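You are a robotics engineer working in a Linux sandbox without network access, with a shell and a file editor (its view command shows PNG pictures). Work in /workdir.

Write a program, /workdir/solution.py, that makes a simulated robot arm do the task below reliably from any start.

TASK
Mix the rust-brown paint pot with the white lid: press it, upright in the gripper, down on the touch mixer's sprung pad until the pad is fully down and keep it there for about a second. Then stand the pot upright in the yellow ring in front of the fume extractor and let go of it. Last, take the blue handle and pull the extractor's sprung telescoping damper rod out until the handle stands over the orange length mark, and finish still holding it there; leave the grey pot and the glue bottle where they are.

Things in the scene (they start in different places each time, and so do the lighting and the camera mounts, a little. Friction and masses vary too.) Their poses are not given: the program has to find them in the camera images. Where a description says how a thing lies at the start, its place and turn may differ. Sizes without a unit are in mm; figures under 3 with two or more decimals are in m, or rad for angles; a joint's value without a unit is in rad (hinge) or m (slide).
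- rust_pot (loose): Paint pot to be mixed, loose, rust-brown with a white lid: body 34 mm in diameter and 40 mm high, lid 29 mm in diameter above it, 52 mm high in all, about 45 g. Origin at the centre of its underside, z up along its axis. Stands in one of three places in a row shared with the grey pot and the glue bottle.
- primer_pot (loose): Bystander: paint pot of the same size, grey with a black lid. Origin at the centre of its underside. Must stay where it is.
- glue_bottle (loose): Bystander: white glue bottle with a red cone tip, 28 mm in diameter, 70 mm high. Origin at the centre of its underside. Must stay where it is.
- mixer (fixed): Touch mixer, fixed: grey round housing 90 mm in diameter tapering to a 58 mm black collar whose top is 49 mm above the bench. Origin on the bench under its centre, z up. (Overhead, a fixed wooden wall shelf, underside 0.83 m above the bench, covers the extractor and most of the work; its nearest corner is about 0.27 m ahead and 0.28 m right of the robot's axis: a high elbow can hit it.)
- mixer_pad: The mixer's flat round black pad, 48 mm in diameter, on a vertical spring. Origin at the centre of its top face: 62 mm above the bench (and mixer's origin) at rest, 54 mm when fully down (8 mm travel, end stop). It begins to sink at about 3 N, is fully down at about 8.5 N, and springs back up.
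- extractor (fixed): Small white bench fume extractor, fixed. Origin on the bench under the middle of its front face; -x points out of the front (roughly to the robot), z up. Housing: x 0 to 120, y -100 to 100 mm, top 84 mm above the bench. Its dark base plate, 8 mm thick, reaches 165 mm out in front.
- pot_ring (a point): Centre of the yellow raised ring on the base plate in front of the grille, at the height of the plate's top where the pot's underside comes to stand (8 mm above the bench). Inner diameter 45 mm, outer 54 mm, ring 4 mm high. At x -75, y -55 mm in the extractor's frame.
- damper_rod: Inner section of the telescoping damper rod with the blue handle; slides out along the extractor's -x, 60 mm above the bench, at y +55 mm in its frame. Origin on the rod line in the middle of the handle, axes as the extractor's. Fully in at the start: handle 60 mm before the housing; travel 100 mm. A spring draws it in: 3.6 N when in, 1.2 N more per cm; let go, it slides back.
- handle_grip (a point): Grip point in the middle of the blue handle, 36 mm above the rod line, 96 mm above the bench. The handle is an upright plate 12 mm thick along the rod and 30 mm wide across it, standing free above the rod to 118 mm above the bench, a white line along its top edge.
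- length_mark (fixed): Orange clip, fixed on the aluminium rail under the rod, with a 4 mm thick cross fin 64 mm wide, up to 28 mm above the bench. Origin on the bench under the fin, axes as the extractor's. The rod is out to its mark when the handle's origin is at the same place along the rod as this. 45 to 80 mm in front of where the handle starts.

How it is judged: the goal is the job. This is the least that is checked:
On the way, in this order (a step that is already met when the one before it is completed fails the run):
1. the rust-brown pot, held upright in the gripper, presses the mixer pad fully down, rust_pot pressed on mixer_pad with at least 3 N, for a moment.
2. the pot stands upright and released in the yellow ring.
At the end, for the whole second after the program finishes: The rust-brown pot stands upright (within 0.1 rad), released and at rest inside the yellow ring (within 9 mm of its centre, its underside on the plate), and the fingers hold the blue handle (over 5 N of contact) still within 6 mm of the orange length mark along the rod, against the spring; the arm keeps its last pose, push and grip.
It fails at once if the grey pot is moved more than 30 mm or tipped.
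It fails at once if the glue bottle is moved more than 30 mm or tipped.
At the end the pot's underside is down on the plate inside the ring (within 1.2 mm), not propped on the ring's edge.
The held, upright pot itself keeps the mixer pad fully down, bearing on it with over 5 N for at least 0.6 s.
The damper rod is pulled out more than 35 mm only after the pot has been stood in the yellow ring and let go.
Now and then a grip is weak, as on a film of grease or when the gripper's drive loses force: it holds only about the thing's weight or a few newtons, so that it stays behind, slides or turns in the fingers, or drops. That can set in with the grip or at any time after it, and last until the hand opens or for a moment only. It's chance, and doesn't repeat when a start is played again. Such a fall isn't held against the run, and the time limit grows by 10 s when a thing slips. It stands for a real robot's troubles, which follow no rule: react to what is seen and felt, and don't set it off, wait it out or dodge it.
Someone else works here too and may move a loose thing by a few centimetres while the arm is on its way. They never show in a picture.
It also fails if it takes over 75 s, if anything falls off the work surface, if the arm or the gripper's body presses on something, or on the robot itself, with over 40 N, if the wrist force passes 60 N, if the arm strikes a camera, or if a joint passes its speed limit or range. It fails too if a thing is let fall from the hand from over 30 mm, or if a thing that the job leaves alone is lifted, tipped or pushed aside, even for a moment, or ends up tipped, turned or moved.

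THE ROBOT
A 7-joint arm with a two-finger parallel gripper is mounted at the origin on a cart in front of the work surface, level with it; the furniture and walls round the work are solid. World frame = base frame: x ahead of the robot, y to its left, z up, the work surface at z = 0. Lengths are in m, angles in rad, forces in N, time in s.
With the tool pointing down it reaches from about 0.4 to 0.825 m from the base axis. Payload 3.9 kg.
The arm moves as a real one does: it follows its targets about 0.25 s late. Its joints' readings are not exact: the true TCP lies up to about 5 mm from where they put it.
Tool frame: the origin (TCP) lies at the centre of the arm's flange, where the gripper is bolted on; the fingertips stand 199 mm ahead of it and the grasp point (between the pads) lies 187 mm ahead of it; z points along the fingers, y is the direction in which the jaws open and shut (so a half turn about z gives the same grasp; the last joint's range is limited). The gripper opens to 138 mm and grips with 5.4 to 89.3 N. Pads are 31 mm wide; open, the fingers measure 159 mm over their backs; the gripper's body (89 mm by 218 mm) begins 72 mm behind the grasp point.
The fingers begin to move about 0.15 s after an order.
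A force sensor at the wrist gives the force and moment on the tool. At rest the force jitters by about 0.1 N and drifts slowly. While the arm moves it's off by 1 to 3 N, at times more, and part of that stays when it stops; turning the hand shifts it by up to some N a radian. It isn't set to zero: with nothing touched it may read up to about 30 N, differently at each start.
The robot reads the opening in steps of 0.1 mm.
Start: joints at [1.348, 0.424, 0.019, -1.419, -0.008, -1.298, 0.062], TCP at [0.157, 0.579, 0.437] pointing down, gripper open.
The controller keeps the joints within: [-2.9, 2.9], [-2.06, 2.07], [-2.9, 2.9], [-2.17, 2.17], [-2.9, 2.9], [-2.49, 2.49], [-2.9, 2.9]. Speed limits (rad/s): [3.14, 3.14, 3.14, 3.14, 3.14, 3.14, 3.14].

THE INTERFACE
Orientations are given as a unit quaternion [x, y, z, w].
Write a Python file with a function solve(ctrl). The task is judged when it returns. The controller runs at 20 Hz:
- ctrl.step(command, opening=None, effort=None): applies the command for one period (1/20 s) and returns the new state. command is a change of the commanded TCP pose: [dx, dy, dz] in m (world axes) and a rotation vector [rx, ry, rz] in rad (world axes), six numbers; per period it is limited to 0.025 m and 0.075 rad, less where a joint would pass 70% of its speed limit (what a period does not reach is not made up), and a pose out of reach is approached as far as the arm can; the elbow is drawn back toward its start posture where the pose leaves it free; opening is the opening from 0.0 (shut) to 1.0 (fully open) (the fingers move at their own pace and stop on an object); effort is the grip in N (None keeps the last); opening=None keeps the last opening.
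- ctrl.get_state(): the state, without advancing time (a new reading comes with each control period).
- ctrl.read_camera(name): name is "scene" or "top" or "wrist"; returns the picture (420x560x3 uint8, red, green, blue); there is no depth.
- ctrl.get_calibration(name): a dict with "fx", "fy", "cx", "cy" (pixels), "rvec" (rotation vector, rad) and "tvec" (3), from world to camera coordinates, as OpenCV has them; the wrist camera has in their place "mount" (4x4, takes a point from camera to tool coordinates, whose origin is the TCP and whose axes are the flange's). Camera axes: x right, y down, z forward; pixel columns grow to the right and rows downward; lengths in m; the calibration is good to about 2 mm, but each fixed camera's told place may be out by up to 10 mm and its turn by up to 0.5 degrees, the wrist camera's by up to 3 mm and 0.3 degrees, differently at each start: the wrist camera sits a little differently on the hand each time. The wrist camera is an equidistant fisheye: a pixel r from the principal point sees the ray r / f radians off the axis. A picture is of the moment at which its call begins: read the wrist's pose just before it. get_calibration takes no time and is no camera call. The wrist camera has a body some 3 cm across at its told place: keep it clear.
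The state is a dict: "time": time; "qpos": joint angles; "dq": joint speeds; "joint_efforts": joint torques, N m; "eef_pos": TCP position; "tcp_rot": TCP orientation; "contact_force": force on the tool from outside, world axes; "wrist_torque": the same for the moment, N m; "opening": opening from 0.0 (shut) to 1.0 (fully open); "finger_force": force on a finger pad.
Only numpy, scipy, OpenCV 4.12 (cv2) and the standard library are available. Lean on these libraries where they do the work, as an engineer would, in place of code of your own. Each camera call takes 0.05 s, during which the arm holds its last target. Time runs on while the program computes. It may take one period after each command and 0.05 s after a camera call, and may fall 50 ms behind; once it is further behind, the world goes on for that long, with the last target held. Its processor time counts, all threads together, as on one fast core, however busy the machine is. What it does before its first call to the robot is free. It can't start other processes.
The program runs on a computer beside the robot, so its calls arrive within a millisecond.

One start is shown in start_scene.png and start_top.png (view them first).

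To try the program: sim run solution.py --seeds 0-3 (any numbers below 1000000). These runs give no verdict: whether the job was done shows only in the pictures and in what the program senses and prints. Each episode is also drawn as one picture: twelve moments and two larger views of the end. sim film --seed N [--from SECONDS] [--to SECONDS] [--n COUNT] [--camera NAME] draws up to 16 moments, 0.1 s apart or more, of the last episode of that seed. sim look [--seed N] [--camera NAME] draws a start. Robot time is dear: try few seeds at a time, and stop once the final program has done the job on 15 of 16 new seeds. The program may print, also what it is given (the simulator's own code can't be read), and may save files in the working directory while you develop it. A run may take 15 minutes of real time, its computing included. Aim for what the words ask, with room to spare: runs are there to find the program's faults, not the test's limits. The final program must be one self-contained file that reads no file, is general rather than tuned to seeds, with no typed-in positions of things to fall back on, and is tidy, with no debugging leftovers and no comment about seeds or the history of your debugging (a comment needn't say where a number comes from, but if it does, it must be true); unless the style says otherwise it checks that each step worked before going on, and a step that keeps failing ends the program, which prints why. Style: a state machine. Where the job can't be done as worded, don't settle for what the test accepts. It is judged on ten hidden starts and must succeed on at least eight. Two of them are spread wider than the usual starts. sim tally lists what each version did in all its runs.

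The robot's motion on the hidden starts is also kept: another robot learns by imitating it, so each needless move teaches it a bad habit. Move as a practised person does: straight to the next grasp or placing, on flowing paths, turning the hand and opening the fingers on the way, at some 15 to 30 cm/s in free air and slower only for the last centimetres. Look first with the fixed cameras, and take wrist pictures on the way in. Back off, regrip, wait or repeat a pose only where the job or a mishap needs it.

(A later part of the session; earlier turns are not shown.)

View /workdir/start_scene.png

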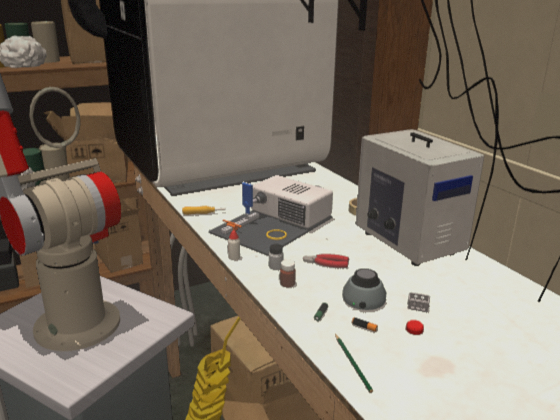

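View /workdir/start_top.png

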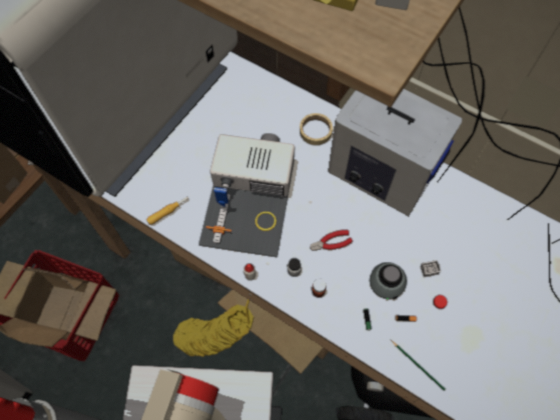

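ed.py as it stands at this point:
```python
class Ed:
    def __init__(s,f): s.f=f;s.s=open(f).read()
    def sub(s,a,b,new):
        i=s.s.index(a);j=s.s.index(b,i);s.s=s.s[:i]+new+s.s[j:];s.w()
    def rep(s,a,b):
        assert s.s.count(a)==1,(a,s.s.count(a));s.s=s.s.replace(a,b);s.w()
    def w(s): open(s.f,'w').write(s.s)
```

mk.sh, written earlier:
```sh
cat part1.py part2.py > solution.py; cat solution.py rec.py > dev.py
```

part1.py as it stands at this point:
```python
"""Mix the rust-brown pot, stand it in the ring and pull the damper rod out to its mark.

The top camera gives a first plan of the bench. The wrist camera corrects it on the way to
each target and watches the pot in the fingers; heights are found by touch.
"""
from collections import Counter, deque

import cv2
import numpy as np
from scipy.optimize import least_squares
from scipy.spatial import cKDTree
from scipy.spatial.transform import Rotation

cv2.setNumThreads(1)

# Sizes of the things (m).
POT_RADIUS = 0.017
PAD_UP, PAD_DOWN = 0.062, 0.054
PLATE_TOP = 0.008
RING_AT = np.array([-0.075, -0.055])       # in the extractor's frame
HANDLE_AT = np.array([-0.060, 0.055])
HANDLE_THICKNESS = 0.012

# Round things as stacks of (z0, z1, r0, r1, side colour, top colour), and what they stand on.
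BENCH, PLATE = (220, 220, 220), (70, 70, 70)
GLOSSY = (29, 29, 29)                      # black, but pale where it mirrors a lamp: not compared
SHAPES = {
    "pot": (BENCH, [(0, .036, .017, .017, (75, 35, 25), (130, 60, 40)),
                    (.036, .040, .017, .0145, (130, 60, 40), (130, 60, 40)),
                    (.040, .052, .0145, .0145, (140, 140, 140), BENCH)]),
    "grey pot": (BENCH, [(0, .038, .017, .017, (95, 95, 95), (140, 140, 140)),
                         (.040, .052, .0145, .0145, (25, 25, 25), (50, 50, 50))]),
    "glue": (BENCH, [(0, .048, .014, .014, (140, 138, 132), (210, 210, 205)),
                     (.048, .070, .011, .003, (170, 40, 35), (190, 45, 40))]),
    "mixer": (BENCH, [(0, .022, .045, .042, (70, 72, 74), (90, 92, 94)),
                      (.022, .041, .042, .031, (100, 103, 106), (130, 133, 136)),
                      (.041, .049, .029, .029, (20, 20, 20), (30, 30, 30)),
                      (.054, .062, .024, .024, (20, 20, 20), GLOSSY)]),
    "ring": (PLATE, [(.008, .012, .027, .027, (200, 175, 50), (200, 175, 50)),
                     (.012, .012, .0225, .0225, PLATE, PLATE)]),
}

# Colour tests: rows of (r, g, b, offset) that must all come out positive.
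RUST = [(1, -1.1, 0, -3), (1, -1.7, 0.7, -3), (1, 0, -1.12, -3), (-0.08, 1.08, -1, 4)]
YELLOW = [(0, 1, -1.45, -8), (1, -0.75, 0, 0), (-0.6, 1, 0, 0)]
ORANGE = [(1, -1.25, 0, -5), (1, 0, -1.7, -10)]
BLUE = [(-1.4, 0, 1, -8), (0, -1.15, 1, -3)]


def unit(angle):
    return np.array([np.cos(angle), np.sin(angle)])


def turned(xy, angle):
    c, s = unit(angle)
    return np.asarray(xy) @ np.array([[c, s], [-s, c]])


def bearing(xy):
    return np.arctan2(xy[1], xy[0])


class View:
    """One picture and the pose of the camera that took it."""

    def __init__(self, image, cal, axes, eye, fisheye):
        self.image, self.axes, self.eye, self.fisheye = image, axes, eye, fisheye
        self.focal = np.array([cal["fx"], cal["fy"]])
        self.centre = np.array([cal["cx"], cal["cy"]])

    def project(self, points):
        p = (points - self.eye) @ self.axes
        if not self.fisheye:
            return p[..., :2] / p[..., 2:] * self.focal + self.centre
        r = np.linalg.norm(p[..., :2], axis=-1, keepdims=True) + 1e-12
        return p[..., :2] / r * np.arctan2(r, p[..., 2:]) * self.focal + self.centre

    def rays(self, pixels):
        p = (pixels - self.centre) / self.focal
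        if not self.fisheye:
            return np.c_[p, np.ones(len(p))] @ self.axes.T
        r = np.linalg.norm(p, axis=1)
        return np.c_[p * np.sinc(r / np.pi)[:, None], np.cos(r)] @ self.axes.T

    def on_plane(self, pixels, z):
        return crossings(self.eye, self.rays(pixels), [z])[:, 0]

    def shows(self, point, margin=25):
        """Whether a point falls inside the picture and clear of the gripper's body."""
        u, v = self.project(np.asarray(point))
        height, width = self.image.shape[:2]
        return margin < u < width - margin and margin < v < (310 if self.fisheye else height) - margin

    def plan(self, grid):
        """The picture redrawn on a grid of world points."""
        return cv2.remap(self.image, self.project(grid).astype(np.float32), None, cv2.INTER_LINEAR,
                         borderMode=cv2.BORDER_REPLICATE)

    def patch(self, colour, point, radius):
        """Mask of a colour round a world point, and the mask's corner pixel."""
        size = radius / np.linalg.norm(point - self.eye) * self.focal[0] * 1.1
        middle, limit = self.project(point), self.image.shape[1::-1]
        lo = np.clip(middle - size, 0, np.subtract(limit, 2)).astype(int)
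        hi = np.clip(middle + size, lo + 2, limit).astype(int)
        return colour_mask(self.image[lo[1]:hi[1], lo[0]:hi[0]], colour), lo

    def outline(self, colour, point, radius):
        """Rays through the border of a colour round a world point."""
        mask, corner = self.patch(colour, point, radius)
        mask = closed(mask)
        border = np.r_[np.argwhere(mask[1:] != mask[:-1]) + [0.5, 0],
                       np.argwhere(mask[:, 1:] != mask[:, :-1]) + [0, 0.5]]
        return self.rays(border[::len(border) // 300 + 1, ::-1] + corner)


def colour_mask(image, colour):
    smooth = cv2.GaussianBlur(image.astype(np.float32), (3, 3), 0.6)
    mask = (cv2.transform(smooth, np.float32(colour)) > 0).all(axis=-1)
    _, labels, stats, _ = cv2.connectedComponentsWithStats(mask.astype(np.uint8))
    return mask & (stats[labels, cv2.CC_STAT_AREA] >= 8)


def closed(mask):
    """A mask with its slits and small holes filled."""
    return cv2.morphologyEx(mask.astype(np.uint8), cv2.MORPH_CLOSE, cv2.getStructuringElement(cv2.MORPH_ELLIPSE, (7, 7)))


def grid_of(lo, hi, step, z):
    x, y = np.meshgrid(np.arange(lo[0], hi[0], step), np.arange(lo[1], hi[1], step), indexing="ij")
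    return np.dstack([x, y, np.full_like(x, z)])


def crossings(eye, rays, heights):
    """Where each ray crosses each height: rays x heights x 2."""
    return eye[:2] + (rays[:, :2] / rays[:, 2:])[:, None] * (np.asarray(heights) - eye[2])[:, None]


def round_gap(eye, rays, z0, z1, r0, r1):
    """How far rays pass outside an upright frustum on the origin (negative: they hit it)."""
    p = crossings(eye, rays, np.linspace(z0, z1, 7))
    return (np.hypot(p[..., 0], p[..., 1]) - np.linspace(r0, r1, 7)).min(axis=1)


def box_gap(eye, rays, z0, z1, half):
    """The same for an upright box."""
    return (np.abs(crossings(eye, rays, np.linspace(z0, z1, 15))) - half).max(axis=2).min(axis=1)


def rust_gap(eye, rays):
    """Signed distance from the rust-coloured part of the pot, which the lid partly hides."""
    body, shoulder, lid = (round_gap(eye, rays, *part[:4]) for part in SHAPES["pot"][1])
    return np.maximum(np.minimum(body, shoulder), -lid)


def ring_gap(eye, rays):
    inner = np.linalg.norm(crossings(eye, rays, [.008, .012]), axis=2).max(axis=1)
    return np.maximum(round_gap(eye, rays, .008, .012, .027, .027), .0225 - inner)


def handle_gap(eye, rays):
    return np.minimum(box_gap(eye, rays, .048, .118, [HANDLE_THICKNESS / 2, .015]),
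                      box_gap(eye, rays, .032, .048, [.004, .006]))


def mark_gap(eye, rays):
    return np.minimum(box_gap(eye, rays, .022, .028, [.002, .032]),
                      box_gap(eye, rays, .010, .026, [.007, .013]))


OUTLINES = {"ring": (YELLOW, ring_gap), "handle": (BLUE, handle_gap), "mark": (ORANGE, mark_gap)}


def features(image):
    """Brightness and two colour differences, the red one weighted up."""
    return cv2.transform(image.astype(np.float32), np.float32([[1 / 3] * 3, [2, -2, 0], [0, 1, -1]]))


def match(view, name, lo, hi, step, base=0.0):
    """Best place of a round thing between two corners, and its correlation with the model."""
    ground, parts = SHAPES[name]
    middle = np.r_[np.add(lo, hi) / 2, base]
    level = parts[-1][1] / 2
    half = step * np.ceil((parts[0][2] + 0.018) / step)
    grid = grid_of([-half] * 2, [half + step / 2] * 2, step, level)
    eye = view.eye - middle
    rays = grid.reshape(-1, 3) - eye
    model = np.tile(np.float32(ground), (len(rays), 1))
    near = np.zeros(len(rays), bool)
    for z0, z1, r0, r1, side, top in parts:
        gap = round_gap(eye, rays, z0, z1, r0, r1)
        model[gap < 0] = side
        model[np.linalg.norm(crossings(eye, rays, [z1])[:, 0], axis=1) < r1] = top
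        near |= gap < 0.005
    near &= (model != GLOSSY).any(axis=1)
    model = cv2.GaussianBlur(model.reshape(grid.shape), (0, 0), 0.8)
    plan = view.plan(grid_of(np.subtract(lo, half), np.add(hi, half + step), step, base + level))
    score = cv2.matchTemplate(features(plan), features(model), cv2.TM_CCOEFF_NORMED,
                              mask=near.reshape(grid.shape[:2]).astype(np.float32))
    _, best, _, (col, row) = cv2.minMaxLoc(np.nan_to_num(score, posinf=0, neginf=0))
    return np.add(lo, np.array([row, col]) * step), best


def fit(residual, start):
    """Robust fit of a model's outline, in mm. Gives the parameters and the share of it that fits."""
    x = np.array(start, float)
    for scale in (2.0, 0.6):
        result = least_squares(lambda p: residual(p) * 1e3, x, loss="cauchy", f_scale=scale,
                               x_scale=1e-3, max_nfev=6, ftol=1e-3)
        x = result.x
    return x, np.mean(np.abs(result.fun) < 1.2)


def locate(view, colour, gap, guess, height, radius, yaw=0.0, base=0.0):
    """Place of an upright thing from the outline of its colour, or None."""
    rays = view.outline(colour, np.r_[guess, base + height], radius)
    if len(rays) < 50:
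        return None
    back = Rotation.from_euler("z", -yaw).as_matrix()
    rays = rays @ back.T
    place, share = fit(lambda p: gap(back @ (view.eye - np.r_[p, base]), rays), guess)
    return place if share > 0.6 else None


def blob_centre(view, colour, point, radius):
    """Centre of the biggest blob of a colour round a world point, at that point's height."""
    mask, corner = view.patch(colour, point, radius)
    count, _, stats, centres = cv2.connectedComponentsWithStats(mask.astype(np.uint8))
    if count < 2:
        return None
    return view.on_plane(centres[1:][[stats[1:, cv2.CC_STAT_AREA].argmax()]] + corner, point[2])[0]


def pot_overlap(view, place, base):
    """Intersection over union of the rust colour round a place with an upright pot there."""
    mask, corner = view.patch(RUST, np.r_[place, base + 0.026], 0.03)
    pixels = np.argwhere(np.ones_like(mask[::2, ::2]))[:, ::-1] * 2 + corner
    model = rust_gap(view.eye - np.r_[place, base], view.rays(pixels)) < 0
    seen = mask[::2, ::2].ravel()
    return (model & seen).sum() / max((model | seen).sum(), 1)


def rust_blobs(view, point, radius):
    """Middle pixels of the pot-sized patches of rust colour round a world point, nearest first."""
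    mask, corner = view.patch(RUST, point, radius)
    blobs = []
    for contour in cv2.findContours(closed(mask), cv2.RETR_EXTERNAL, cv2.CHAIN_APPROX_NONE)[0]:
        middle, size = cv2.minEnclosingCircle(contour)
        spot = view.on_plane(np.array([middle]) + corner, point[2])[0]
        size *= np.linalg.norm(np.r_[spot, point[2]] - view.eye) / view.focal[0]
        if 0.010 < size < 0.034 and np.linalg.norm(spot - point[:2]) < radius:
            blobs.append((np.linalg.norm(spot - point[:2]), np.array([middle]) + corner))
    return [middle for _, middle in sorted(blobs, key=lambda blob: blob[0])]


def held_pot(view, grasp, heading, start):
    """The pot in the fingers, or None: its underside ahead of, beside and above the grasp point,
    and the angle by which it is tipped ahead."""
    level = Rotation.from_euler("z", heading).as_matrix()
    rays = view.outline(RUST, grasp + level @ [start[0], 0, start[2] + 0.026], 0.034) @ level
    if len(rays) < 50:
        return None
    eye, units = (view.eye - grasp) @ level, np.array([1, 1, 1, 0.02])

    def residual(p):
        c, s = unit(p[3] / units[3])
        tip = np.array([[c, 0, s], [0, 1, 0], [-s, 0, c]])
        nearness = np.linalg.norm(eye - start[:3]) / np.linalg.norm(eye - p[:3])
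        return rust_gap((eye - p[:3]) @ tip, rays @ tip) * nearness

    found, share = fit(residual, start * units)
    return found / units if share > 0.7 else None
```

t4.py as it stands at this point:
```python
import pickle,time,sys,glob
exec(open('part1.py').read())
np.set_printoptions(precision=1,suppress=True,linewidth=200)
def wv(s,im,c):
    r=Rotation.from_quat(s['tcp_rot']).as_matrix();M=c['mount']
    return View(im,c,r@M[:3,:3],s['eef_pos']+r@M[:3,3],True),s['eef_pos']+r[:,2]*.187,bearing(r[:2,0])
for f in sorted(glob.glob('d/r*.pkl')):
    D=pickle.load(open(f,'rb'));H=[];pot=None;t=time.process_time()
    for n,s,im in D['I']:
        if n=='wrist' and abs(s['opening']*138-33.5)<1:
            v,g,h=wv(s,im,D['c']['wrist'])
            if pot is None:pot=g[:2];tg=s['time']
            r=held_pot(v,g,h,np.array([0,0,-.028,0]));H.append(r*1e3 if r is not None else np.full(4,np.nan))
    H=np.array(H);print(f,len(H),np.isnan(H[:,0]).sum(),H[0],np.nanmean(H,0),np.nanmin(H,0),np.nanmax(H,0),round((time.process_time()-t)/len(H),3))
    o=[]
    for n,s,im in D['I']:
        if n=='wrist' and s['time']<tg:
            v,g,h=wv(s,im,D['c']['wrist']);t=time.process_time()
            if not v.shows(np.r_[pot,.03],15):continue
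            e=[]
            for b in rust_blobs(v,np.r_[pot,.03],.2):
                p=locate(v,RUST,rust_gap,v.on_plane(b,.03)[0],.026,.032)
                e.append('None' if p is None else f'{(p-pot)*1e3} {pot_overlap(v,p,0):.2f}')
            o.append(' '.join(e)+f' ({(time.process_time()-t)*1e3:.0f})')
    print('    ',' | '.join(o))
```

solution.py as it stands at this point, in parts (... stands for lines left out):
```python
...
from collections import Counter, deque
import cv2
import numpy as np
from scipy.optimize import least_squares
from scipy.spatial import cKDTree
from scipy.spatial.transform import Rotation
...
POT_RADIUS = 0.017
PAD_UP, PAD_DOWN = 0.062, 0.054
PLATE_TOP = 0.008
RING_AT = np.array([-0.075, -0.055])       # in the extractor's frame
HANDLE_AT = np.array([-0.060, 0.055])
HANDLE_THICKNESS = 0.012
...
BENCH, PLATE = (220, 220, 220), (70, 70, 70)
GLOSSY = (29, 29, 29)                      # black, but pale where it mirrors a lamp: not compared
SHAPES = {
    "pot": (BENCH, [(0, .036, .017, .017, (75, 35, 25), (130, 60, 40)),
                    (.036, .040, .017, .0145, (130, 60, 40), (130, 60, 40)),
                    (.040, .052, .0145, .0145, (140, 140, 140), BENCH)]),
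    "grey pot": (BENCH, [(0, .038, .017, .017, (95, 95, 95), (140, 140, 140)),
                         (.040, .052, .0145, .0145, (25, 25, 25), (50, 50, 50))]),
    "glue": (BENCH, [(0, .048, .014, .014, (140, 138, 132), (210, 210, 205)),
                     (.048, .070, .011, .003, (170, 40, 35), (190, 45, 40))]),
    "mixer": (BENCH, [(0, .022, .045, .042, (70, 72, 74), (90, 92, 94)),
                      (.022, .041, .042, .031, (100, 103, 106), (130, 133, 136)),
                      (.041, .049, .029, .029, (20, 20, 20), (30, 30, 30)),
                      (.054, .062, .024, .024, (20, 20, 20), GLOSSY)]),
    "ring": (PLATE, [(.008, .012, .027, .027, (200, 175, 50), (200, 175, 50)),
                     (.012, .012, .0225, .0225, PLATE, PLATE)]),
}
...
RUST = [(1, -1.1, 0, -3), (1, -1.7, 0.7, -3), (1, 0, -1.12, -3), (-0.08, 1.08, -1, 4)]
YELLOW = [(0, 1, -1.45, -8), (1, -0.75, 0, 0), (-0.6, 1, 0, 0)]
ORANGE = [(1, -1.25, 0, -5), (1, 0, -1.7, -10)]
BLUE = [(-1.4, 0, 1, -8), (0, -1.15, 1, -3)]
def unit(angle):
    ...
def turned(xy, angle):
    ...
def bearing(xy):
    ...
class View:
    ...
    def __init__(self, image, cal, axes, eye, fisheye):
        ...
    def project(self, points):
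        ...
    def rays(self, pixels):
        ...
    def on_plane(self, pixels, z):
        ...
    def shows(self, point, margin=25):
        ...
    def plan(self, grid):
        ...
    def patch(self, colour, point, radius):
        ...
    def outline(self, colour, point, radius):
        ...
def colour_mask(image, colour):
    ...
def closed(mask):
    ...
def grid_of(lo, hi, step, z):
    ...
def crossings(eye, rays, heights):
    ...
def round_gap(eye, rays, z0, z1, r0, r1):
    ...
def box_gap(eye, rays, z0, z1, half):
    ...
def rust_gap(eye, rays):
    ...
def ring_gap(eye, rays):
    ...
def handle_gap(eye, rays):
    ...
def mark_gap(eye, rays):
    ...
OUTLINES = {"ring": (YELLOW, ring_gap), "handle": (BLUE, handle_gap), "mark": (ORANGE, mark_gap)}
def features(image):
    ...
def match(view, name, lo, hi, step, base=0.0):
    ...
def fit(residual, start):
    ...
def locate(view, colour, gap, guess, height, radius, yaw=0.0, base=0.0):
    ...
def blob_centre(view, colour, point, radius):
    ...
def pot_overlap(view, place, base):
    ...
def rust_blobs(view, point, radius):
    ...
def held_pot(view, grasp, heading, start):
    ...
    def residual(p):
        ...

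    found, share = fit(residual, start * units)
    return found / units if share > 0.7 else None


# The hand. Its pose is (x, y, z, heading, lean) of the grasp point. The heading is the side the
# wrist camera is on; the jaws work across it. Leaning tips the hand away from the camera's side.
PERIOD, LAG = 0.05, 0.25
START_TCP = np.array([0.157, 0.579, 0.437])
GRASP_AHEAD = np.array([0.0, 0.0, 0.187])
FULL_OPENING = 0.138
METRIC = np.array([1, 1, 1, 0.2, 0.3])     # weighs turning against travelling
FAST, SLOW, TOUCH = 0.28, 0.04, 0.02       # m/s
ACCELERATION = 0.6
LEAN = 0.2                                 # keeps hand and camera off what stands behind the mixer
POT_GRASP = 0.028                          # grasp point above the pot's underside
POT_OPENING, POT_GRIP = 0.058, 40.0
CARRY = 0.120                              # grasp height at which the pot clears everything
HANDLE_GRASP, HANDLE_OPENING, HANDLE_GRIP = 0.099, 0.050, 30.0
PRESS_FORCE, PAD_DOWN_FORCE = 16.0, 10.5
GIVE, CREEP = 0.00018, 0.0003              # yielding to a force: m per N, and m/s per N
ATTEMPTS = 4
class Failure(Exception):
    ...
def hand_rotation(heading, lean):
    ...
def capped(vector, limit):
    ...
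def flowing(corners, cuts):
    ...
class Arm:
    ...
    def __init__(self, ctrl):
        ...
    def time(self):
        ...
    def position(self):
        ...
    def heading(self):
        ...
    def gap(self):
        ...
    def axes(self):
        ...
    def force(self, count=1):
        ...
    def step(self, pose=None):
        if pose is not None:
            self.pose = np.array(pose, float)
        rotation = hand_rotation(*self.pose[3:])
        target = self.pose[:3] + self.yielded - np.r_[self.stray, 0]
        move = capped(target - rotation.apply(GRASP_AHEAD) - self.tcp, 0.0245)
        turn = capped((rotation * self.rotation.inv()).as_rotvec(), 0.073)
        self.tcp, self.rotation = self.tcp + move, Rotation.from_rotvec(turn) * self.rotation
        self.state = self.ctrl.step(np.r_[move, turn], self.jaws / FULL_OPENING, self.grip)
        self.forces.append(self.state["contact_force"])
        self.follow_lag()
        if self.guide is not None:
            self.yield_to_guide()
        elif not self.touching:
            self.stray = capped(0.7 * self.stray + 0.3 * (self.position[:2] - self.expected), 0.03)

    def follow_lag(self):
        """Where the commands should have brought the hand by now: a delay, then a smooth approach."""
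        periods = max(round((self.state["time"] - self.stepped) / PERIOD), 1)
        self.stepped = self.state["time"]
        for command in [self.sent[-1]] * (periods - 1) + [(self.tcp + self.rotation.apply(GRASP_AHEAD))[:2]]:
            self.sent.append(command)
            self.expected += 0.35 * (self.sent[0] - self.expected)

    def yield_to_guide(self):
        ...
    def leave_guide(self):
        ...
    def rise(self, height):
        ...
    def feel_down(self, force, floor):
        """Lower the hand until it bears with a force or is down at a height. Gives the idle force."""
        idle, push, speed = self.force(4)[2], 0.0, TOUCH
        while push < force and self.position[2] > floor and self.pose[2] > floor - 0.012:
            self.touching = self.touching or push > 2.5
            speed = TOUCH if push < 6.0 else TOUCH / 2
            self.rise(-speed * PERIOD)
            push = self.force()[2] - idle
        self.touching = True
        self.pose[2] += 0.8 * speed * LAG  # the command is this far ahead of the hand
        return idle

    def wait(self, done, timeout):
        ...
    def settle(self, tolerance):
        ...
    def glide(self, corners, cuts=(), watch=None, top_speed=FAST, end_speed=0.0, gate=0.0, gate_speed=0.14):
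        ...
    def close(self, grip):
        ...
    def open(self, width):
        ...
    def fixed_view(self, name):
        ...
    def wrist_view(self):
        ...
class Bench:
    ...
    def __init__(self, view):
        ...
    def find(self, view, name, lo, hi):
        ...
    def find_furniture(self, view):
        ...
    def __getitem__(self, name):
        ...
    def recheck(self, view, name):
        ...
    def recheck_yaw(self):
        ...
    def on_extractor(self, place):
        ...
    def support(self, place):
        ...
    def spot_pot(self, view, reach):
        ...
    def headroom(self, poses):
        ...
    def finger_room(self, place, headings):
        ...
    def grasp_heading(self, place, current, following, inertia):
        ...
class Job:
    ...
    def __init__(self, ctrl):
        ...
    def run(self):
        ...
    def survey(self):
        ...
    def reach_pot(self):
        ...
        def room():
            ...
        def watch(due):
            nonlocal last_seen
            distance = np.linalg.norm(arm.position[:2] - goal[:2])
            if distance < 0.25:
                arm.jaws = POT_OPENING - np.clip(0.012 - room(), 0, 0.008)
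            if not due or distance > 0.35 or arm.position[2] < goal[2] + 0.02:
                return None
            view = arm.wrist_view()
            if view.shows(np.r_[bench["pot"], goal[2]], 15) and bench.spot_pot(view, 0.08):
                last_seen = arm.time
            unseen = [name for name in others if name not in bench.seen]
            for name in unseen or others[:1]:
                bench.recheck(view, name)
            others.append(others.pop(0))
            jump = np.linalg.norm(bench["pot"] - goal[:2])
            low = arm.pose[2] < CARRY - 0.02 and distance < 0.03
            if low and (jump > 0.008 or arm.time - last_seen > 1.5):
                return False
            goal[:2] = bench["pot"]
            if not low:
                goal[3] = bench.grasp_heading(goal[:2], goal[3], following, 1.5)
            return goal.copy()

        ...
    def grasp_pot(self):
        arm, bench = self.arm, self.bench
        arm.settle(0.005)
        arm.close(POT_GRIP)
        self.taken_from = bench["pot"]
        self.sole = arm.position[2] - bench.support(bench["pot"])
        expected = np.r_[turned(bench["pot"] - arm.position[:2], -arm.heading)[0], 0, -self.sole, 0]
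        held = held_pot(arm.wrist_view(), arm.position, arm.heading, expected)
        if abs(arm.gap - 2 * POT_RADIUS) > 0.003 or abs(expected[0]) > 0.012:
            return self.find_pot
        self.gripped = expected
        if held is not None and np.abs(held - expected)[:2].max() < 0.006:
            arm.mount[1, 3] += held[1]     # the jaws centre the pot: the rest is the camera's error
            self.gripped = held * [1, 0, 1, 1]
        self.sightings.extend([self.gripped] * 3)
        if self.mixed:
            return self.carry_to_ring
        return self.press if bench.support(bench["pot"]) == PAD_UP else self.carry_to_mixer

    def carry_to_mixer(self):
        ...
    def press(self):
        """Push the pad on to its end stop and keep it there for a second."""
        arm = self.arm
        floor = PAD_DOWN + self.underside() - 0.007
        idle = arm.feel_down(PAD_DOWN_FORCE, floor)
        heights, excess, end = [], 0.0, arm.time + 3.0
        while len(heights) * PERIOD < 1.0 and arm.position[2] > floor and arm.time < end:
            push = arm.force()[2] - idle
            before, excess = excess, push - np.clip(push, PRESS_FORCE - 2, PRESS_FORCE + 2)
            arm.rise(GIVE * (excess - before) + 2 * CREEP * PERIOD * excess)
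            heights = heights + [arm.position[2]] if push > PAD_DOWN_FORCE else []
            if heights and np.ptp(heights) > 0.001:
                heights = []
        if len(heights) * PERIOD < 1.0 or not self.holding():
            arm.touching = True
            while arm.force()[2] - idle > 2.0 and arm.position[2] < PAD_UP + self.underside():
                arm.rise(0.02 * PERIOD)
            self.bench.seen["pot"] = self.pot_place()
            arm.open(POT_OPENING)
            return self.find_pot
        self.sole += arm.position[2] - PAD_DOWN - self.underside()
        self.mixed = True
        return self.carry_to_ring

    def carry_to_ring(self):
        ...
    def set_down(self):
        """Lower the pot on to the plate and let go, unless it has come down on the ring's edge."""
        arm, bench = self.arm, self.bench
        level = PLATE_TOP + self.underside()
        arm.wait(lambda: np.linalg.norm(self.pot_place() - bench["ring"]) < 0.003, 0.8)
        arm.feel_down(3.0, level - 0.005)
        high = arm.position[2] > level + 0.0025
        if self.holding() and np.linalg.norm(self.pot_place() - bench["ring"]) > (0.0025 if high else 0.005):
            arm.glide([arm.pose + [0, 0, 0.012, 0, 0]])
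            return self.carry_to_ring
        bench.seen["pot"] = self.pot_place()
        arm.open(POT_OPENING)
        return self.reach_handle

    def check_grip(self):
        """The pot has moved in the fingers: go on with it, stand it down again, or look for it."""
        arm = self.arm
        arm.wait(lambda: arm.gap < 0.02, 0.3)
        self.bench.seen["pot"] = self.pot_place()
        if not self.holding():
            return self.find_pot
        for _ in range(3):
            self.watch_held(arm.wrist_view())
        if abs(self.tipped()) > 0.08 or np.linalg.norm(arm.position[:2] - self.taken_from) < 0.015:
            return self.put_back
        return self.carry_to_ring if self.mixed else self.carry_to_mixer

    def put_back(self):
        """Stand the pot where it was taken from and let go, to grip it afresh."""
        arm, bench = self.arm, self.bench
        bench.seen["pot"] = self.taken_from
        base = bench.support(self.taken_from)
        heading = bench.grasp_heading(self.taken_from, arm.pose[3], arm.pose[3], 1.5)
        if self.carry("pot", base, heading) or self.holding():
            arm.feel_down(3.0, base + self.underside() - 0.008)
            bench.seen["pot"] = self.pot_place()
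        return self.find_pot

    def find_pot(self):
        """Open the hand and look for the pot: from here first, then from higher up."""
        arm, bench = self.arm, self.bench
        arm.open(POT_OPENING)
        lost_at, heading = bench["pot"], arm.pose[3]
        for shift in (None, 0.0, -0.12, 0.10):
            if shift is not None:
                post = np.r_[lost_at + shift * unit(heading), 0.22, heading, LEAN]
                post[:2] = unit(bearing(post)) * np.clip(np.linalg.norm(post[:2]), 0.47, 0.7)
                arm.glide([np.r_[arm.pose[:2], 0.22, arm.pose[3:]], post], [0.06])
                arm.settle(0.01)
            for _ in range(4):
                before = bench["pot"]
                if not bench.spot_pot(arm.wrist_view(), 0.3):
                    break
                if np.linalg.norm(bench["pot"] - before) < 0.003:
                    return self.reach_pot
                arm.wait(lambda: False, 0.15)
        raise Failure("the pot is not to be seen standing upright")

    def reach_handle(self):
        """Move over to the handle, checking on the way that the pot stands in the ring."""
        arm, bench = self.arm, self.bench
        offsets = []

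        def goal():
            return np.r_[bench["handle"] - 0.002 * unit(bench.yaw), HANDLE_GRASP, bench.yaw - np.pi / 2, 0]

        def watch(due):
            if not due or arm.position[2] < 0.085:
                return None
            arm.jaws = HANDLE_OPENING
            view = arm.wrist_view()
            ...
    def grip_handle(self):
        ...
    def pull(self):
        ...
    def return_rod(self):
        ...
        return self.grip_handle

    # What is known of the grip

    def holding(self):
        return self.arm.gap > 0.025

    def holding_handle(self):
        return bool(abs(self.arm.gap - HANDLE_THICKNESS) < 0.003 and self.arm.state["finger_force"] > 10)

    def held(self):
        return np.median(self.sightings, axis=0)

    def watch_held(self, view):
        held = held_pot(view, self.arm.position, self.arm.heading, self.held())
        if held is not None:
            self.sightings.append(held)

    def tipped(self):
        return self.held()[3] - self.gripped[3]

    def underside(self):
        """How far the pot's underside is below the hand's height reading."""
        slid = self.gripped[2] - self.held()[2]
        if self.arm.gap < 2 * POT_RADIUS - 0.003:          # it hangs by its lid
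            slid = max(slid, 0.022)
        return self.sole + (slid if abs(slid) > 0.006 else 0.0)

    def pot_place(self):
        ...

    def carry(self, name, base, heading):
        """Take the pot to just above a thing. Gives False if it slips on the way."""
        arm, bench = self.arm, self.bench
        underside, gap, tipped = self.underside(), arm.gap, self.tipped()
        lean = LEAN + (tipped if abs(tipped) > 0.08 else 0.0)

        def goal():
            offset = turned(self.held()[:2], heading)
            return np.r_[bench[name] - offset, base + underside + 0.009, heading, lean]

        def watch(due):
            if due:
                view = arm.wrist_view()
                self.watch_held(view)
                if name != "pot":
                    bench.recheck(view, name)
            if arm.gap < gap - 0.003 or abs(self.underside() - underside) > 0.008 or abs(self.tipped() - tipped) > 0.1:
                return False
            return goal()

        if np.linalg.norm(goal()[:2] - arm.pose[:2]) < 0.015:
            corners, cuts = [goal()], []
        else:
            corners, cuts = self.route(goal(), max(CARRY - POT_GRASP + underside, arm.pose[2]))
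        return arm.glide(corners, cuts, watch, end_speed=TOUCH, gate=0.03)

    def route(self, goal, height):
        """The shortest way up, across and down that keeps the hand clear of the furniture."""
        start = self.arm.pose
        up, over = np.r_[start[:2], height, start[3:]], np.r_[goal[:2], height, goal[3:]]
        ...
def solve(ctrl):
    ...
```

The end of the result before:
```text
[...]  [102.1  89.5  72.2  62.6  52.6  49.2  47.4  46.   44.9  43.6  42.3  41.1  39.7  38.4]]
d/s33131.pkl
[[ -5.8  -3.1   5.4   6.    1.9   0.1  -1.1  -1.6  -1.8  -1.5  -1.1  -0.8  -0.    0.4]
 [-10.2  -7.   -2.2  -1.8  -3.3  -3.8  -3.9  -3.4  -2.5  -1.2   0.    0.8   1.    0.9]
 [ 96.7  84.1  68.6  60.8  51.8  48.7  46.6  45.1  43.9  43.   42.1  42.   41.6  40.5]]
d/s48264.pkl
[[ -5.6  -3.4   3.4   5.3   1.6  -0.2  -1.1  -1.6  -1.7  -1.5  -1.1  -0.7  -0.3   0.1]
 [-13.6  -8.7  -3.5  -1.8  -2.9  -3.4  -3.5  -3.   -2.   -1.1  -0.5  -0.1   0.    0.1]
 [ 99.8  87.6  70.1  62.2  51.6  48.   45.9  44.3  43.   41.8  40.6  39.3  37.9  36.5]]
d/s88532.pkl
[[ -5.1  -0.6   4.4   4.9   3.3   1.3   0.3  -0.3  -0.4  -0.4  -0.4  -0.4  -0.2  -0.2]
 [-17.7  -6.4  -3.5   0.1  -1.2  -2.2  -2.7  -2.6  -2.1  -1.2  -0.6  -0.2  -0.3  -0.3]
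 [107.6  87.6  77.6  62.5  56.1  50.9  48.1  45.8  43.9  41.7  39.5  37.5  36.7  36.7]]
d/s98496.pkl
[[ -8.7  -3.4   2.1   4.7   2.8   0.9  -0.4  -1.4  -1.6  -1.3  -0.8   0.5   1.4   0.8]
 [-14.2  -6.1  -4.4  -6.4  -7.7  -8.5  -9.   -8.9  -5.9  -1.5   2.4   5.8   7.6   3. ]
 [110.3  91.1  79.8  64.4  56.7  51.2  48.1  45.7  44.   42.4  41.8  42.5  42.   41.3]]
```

```bash
cd /workdir; python3 - <<'E'
from ed import Ed
e=Ed('part1.py')
e.sub("def rust_gap","def ring_gap",'''def rust_gaps(eye, rays):
    """Signed distances from the rust colour that the lid leaves in view: all of it, and the shoulder's."""
    body, shoulder, lid = (round_gap(eye, rays, *part[:4]) for part in SHAPES["pot"][1])
    return np.maximum(np.minimum(body, shoulder), -lid), np.maximum(shoulder, -lid)


def rust_gap(eye, rays):
    """Glare can bleach the pot's side, so the colour may end at either of those borders."""
    whole, shoulder = rust_gaps(eye, rays)
    return np.where(np.abs(whole) < np.abs(shoulder) + 0.0005, whole, shoulder)


''')
e.rep("model = rust_gap(view.eye - np.r_[place, base], view.rays(pixels)) < 0","model = rust_gaps(view.eye - np.r_[place, base], view.rays(pixels))[0] < 0")
e.sub("    eye, units = (view.eye","    return found / units",'''    eye, lever = (view.eye - grasp) @ level, 0.02

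    def residual(place, tipped):
        c, s = unit(tipped)
        tip = np.array([[c, 0, s], [0, 1, 0], [-s, 0, c]])
        nearness = np.linalg.norm(eye - start[:3]) / np.linalg.norm(eye - place)
        return rust_gap((eye - place) @ tip, rays @ tip) * nearness

    found, share = fit(lambda p: residual(p, 0.0), start[:3])
    if share > 0.72:
        return np.r_[found, 0.0]
    found, better = fit(lambda p: residual(p[:3], p[3] / lever), start * [1, 1, 1, lever])
''')
e.rep("    return found / units if share > 0.7 else None","    return found / [1, 1, 1, lever] if better > max(0.8, share + 0.2) else None")
e=Ed('part2.py')
e.rep("0.7 * self.stray + 0.3 * (self","0.9 * self.stray + 0.1 * (self")
e.rep("self.expected += 0.35","self.expected += 0.38")
e.rep("        self.pose[2] += 0.8 * speed * LAG  # the command is this far ahead of the hand","        self.pose[2] += 0.0032             # about as far as the command has run ahead of the hand")
e.rep("idle, push, speed = self.force(4)[2], 0.0, TOUCH","idle, push = self.force(4)[2], 0.0")
e.rep('''            speed = TOUCH if push < 6.0 else TOUCH / 2
            self.rise(-speed * PERIOD)''','''            self.rise(-PERIOD * (TOUCH if push < 6.0 else TOUCH / 2))''')
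e.rep("PERIOD, LAG = 0.05, 0.25","PERIOD = 0.05")
e.rep("low = arm.pose[2] < CARRY - 0.02 and distance < 0.03","low = arm.pose[2] < goal[2] + 0.057 and distance < 0.05")
e.rep('''        high = arm.position[2] > level + 0.0025
        if self.holding() and np.linalg.norm(self.pot_place() - bench["ring"]) > (0.0025 if high else 0.005):
''','''        down = arm.wait(lambda: arm.position[2] < level + 0.002, 0.2)
        if self.holding() and np.linalg.norm(self.pot_place() - bench["ring"]) > (0.0075 if down else 0.003):
''')
e.rep('''        floor = PAD_DOWN + self.underside() - 0.007
''','''        if not self.firm():
            arm.feel_down(2.5, PAD_UP + self.underside() - 0.002)
            return self.let_go
        floor = PAD_DOWN + self.underside() - 0.007
''')
e.rep("and arm.position[2] > floor and arm.time < end:","and arm.position[2] > floor and self.firm() and arm.time < end:")
e.sub("        if len(heights) * PERIOD < 1.0 or not","        self.sole +=",'''        if len(heights) * PERIOD < 1.0:
            while arm.force()[2] - idle > 2.0 and arm.pose[2] < PAD_UP + self.underside():
                arm.rise(2 * TOUCH * PERIOD)
            return self.let_go
''')
e.rep('''        arm.wait(lambda: arm.gap < 0.02, 0.3)
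        self.bench.seen["pot"] = self.pot_place()
        if not self.holding():
            return self.find_pot
        for _ in range(3):
            self.watch_held(arm.wrist_view())
        if abs(self.tipped()) > 0.08 or np.linalg.norm(arm.position[:2] - self.taken_from) < 0.015:''','''        for _ in range(2):
            arm.step()
            self.watch_held(arm.wrist_view())
        if not self.holding():
            return self.let_go
        if abs(self.held()[3]) > 0.08 or self.over_start():''')
e.sub("        if self.carry(\"pot\", base","        lost_at, heading",'''        if self.carry("pot", base, heading) or self.holding():
            arm.feel_down(3.0, base + self.underside() - 0.003)
        return self.let_go

    def let_go(self):
        """Open the hand where it is. The pot should be about below it."""
        self.bench.seen["pot"] = self.pot_place()
        self.arm.open(POT_OPENING)
        return self.find_pot

    def find_pot(self):
        """Look for the pot: from here first, then from higher up."""
        arm, bench = self.arm, self.bench
''')
e.rep('''    def holding_handle(self):
        return bool(abs(self.arm.gap - HANDLE_THICKNESS) < 0.003 and self.arm.state["finger_force"] > 10)
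''','''    def firm(self):
        return self.arm.state["finger_force"] > 0.5 * self.arm.grip

    def holding_handle(self):
        return bool(abs(self.arm.gap - HANDLE_THICKNESS) < 0.003 and self.firm())

    def over_start(self):
        return np.linalg.norm(self.arm.pose[:2] - self.taken_from) < 0.015
''')
e.sub("    def tipped(self)","    def underside","")
e.rep("arm.gap, self.tipped()","arm.gap, self.held()[3]")
e.rep('''            if arm.gap < gap - 0.003 or abs(self.underside() - underside) > 0.008 or abs(self.tipped() - tipped) > 0.1:
                return False
            return goal()
''','''            moved = abs(self.underside() - underside) > 0.008 or abs(self.held()[3] - tipped) > 0.1
            loose = name != "pot" and self.over_start() and not self.firm()
            return False if arm.gap < gap - 0.003 or moved or loose else goal()
''')
e.rep('''            return np.r_[bench[name] - offset, base + underside + 0.009, heading, lean]
''','''            return np.r_[bench[name] - offset, height, heading, lean]
''')
e.rep('''
        def goal():
            offset''','''        near = np.linalg.norm(bench[name] - self.pot_place()) < 0.015
        height = min(base + underside + 0.009, arm.pose[2] if near else np.inf)

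        def goal():
            offset''')
e.rep('''        if np.linalg.norm(goal()[:2] - arm.pose[:2]) < 0.015:
            corners, cuts = [goal()], []
        else:
            corners, cuts = self.route(goal(), max(CARRY - POT_GRASP + underside, arm.pose[2]))
''','''        clear = max(CARRY - POT_GRASP + underside, arm.pose[2])
        corners, cuts = ([goal()], []) if near else self.route(goal(), clear)
''')
e.rep("self.gripped = held * [1, 0, 1, 1]","self.gripped = held * [1, 0, 1, 0]")
e.rep('''        if abs(arm.gap - 2 * POT_RADIUS) > 0.003 or abs(expected[0]) > 0.012:
            return self.find_pot
''','''        if abs(arm.gap - 2 * POT_RADIUS) > 0.003 or abs(expected[0]) > 0.012 or not self.firm():
            arm.open(POT_OPENING)
            return self.find_pot
''')
e.rep('''            if low and (jump > 0.008 or arm.time - last_seen > 1.5):
''','''            if low and (jump > 0.008 or arm.time - last_seen > 1.5):
                arm.pose[2] = min(arm.position[2], CARRY)
''')
E
sh mk.sh; sed -i "s#glob.glob('d/r\*.pkl')#glob.glob('d/[rs]*.pkl')#" t4.py; sed -i "s/e.append(.*/e.append('' if p is None else f'{(p-pot)*1e3} {pot_overlap(v,p,0):.2f}')/" t4.py;  OMP_NUM_THREADS=1 python3 t4.py
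```

```text
d/r26752.pkl 23 2 [ -2.3  -0.1 -34.3   0. ] [ -2.2  -0.2 -33.7   0. ] [ -2.7  -0.5 -36.    0. ] [ -1.8   0.2 -31.8   0. ] 0.012
       [ 59.3 103.3] 0.08 (29) | [-1.  -2.2] 0.88    (42) | [-1.2 -1.9] 0.88  (28) | [-1.3 -1.9] 0.85  (28) | [-1.4 -1.8] 0.89  (28)
d/r50641.pkl 18 0 [ -0.7  -1.1 -25.7   0. ] [ -0.4  -1.2 -24.6   0. ] [ -0.8  -1.6 -26.6   0. ] [  0.5  -0.9 -19.7   0. ] 0.01
     [ 3.3 -0.2] 0.94   (24) | [3.  0.4] 0.95   (30) | [2.8 0.9] 0.95    (33) | [2.6 1.7] 0.92   (27) | [2.6 2.7] 0.82   (28) | [2.3 3.3] 0.84 (19) | [2.1 3.4] 0.90 (18) | [2.1 3.2] 0.91 (19)
d/r70402.pkl 20 3 [  2.3  -1.1 -28.9   0. ] [  2.4  -1.2 -28.5   0. ] [  2.1  -1.4 -29.8   0. ] [  2.9  -1.  -25.9   0. ] 0.014
     [2.6 3.3] 0.82   (28) |    (30) | [2.7 3. ] 0.92  (22) | [2.9 3. ] 0.96   (32) | [2.8 2.9] 0.95   (33)
d/r71551.pkl 23 0 [  4.9  -1.3 -26.6   0. ] [  4.9  -1.4 -27.3   0. ] [  4.7  -1.7 -28.4   0. ] [  5.3  -1.2 -24.3   0. ] 0.01
     [1.7 2.5] 0.93  (21) | [1.7 2.7] 0.89  (24) | [1.9 2.7] 0.93   (32) | [2.1 2.6] 0.94   (33)
d/r73488.pkl 17 0 [ -0.7  -0.4 -26.8   0. ] [ -0.6  -0.4 -26.6   0. ] [ -0.9  -0.9 -28.3   0. ] [ -0.   -0.2 -22.9   0. ] 0.009
     [ 14.3 -19.6] 0.91  (17) | [1.3 1.8] 0.91  (16) | [1.4 2.1] 0.85  (17) | [1.3 2.3] 0.91   (28) | [1.4 3. ] 0.87   (25) | [1.5 3.2] 0.92  (20) | [1.4 3. ] 0.93  (22) | [1.4 2.8] 0.98  (24)
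d/r96713.pkl 24 3 [ -0.5   1.7 -29.5   0. ] [ -0.7   1.7 -29.5   0. ] [ -1.2   1.3 -31.7   0. ] [ -0.2   2.1 -27.    0. ] 0.012
     [-0.4 -0.7] 0.89   (29) | [-0.3 -0.6] 0.95    (38) | [-0.3 -0.6] 0.89 [ 50.3 -50.2] 0.00   (37) | [-0.3 -0.6] 0.93    (43)
d/r98008.pkl 21 0 [  0.2  -0.9 -30.8   0. ] [  0.   -0.8 -31.5   0. ] [ -0.4  -1.  -33.1   0. ] [  0.5  -0.7 -29.7   0. ] 0.011
     [-19.1   3.4] 0.90  (16) | [-19.1   4.1] 0.91  (20) | [-19.3   4.7] 0.87   (21) | [-19.1   5.8] 0.91   (23) | [-1.4 -2.4] 0.91    (32) | [-0.9 -1.6] 0.77   (24) | [-0.1 -0.5] 0.95   (29) | [-0.3 -0.5] 0.94   (26) | [-0.2 -0.4] 0.95   (31)
d/s02518.pkl 22 1 [  0.7  -1.8 -31.1   0. ] [  0.3  -1.5 -30.9   0. ] [ -0.5  -1.8 -34.6   0. ] [  0.8  -1.  -18.8   0. ] 0.012
     [21.   0.2] 0.71  (18) |   (15) | [18.8  7.1] 0.39   (16) | [19.3  8.4] 0.37   (22) | [ 0.3 -2.5] 0.47   (25) | [ 0.2 -2.9] 0.47   (28) | [ 0.2 -2.3] 0.66   (30) | [ 0.3 -2.2] 0.59   (29) | [ 0.3 -1.8] 0.49   (34) | [ 0.4 -1.5] 0.62   (33) | [-0.  -1.6] 0.61  (19) | [ 0.2 -1.4] 0.61   (28) | [ 0.1 -1.4] 0.55   (31)
d/s02720.pkl 21 0 [  1.5   0.5 -27.6   0. ] [  1.5   0.6 -27.9   0. ] [  1.3   0.4 -28.8   0. ] [  1.8   0.7 -26.5   0. ] 0.011
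     [ -9.4 -18.6] 0.95  (14) | [ -9.3 -17.9] 0.89   (22) | [ -9.  -17.2] 0.93   (23) | [ -8.6 -16.5] 0.89   (27) |   (18) | [ 1.5 -2. ] 0.53   (27) | [ 2.3 -0.7] 0.93   (25) | [ 2.3 -0.7] 0.93   (25) | [ 2.5 -0.2] 0.91   (28) | [ 2.7 -0.1] 0.91   (27) | [ 2.4 -0.1] 0.95   (28) | [ 2.1 -0.6] 0.93   (29) | [ 2.4 -0.6] 0.93   (31)
d/s20851.pkl 23 3 [  1.5  -1.9 -29.9   0. ] [ -2.1  -2.  -30.5   0. ] [ -3.1  -2.4 -45.1   0. ] [  1.6  -1.7 -28.4   0. ] 0.013
     [17.1 20.1] 0.96    (26) | [16.6 20.6] 0.94   (16) | [-1.2 -5.4] 0.93    (34) | [-1.4 -4.4] 0.95  (23) | [-1.4 -3.2] 0.81   (22) | [-1.3 -2. ] 0.84  (18) | [-0.7 -1.2] 0.89  (17) | [-0.4 -1. ] 0.90   (25) | [-0.2 -1.1] 0.95   (31)
d/s27634.pkl 21 1 [  1.4   0.1 -29.7   0. ] [  1.7   0.  -28.5   0. ] [  1.3  -0.3 -30.    0. ] [  2.2   0.2 -24.9   0. ] 0.011
     [-0.8 -2.6] 0.94   (21) | [-0.7 -2.7] 0.92   (16) | [-0.7 -2.5] 0.94       (46) | [-0.6 -2.3] 0.94   (23) | [-0.5 -2.1] 0.94    (29) | [-0.3 -1.2] 0.76    (29) | [-0.1 -1. ] 0.79    (33) | [ 0.1 -0.6] 0.87   (25) | [ 0.1 -0.8] 0.92   (28) | [ 0.1 -0.9] 0.90   (28)
d/s33131.pkl 20 1 [  1.5   1.5 -31.    0. ] [  1.4   1.6 -31.6   0. ] [  1.2   1.4 -33.2   0. ] [  1.8   1.7 -29.6   0. ] 0.011
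     [-2.8  0.7] 0.96  (16) | [-2.2  0.3] 0.96  (20) | [-1.8  0.2] 0.98  (20) | [-1.4 -0.2] 0.93  (21) | [-1.  -0.2] 0.95  (21) | [-0.6 -0.6] 0.81  (21) | [-0.3 -0.5] 0.93  (20) | [-0.2 -0.8] 0.85   (21) | [-0.3 -1. ] 0.84   (28)
d/s48264.pkl 17 0 [  0.7  -1.3 -29.6   0. ] [  0.7  -1.3 -29.3   0. ] [  0.5  -1.5 -31.1   0. ] [  1.   -1.2 -14.6   0. ] 0.011
     [-1.6 -6.5] 0.98 (11) | [-1.9 -5.2] 0.95 (10) | [-0.9 -5.5] 0.91 (12) | [ 0.9 -0.4] 0.40  (21) | [-0.7 -3. ] 0.54 (14) | [ 0.2 -0.7] 0.87 (15) | [-0.3 -0.2] 0.83 (17) | [-0.3 -0.2] 0.85 (20)
d/s88532.pkl 20 2 [  1.4   3.  -32.1   0. ] [  1.1   3.4 -34.4   0. ] [  0.4   2.7 -38.2   0. ] [  2.    4.1 -29.8   0. ] 0.013
       (17) |     (23) |    (15) |   (18) | [-1.9 -2. ] 0.33  (18) |   (18) | [-0.7 -3. ] 0.63   (24) | [-0.1 -1.1] 0.76   (28) | [-0.2 -1.1] 0.76   (30)
d/s98496.pkl 18 2 [ -0.9  -0.9 -29.4   0. ] [ -1.2  -0.8 -30.8   0. ] [ -1.7  -1.1 -32.8   0. ] [ -0.8  -0.6 -29.1   0. ] 0.012
     [2.9 1.9] 0.10 (13) | [ 0.  -1.6] 0.88 (15) | [ 0.  -1.5] 0.88 (16) | [ 0.  -1.6] 0.96 (17)
```

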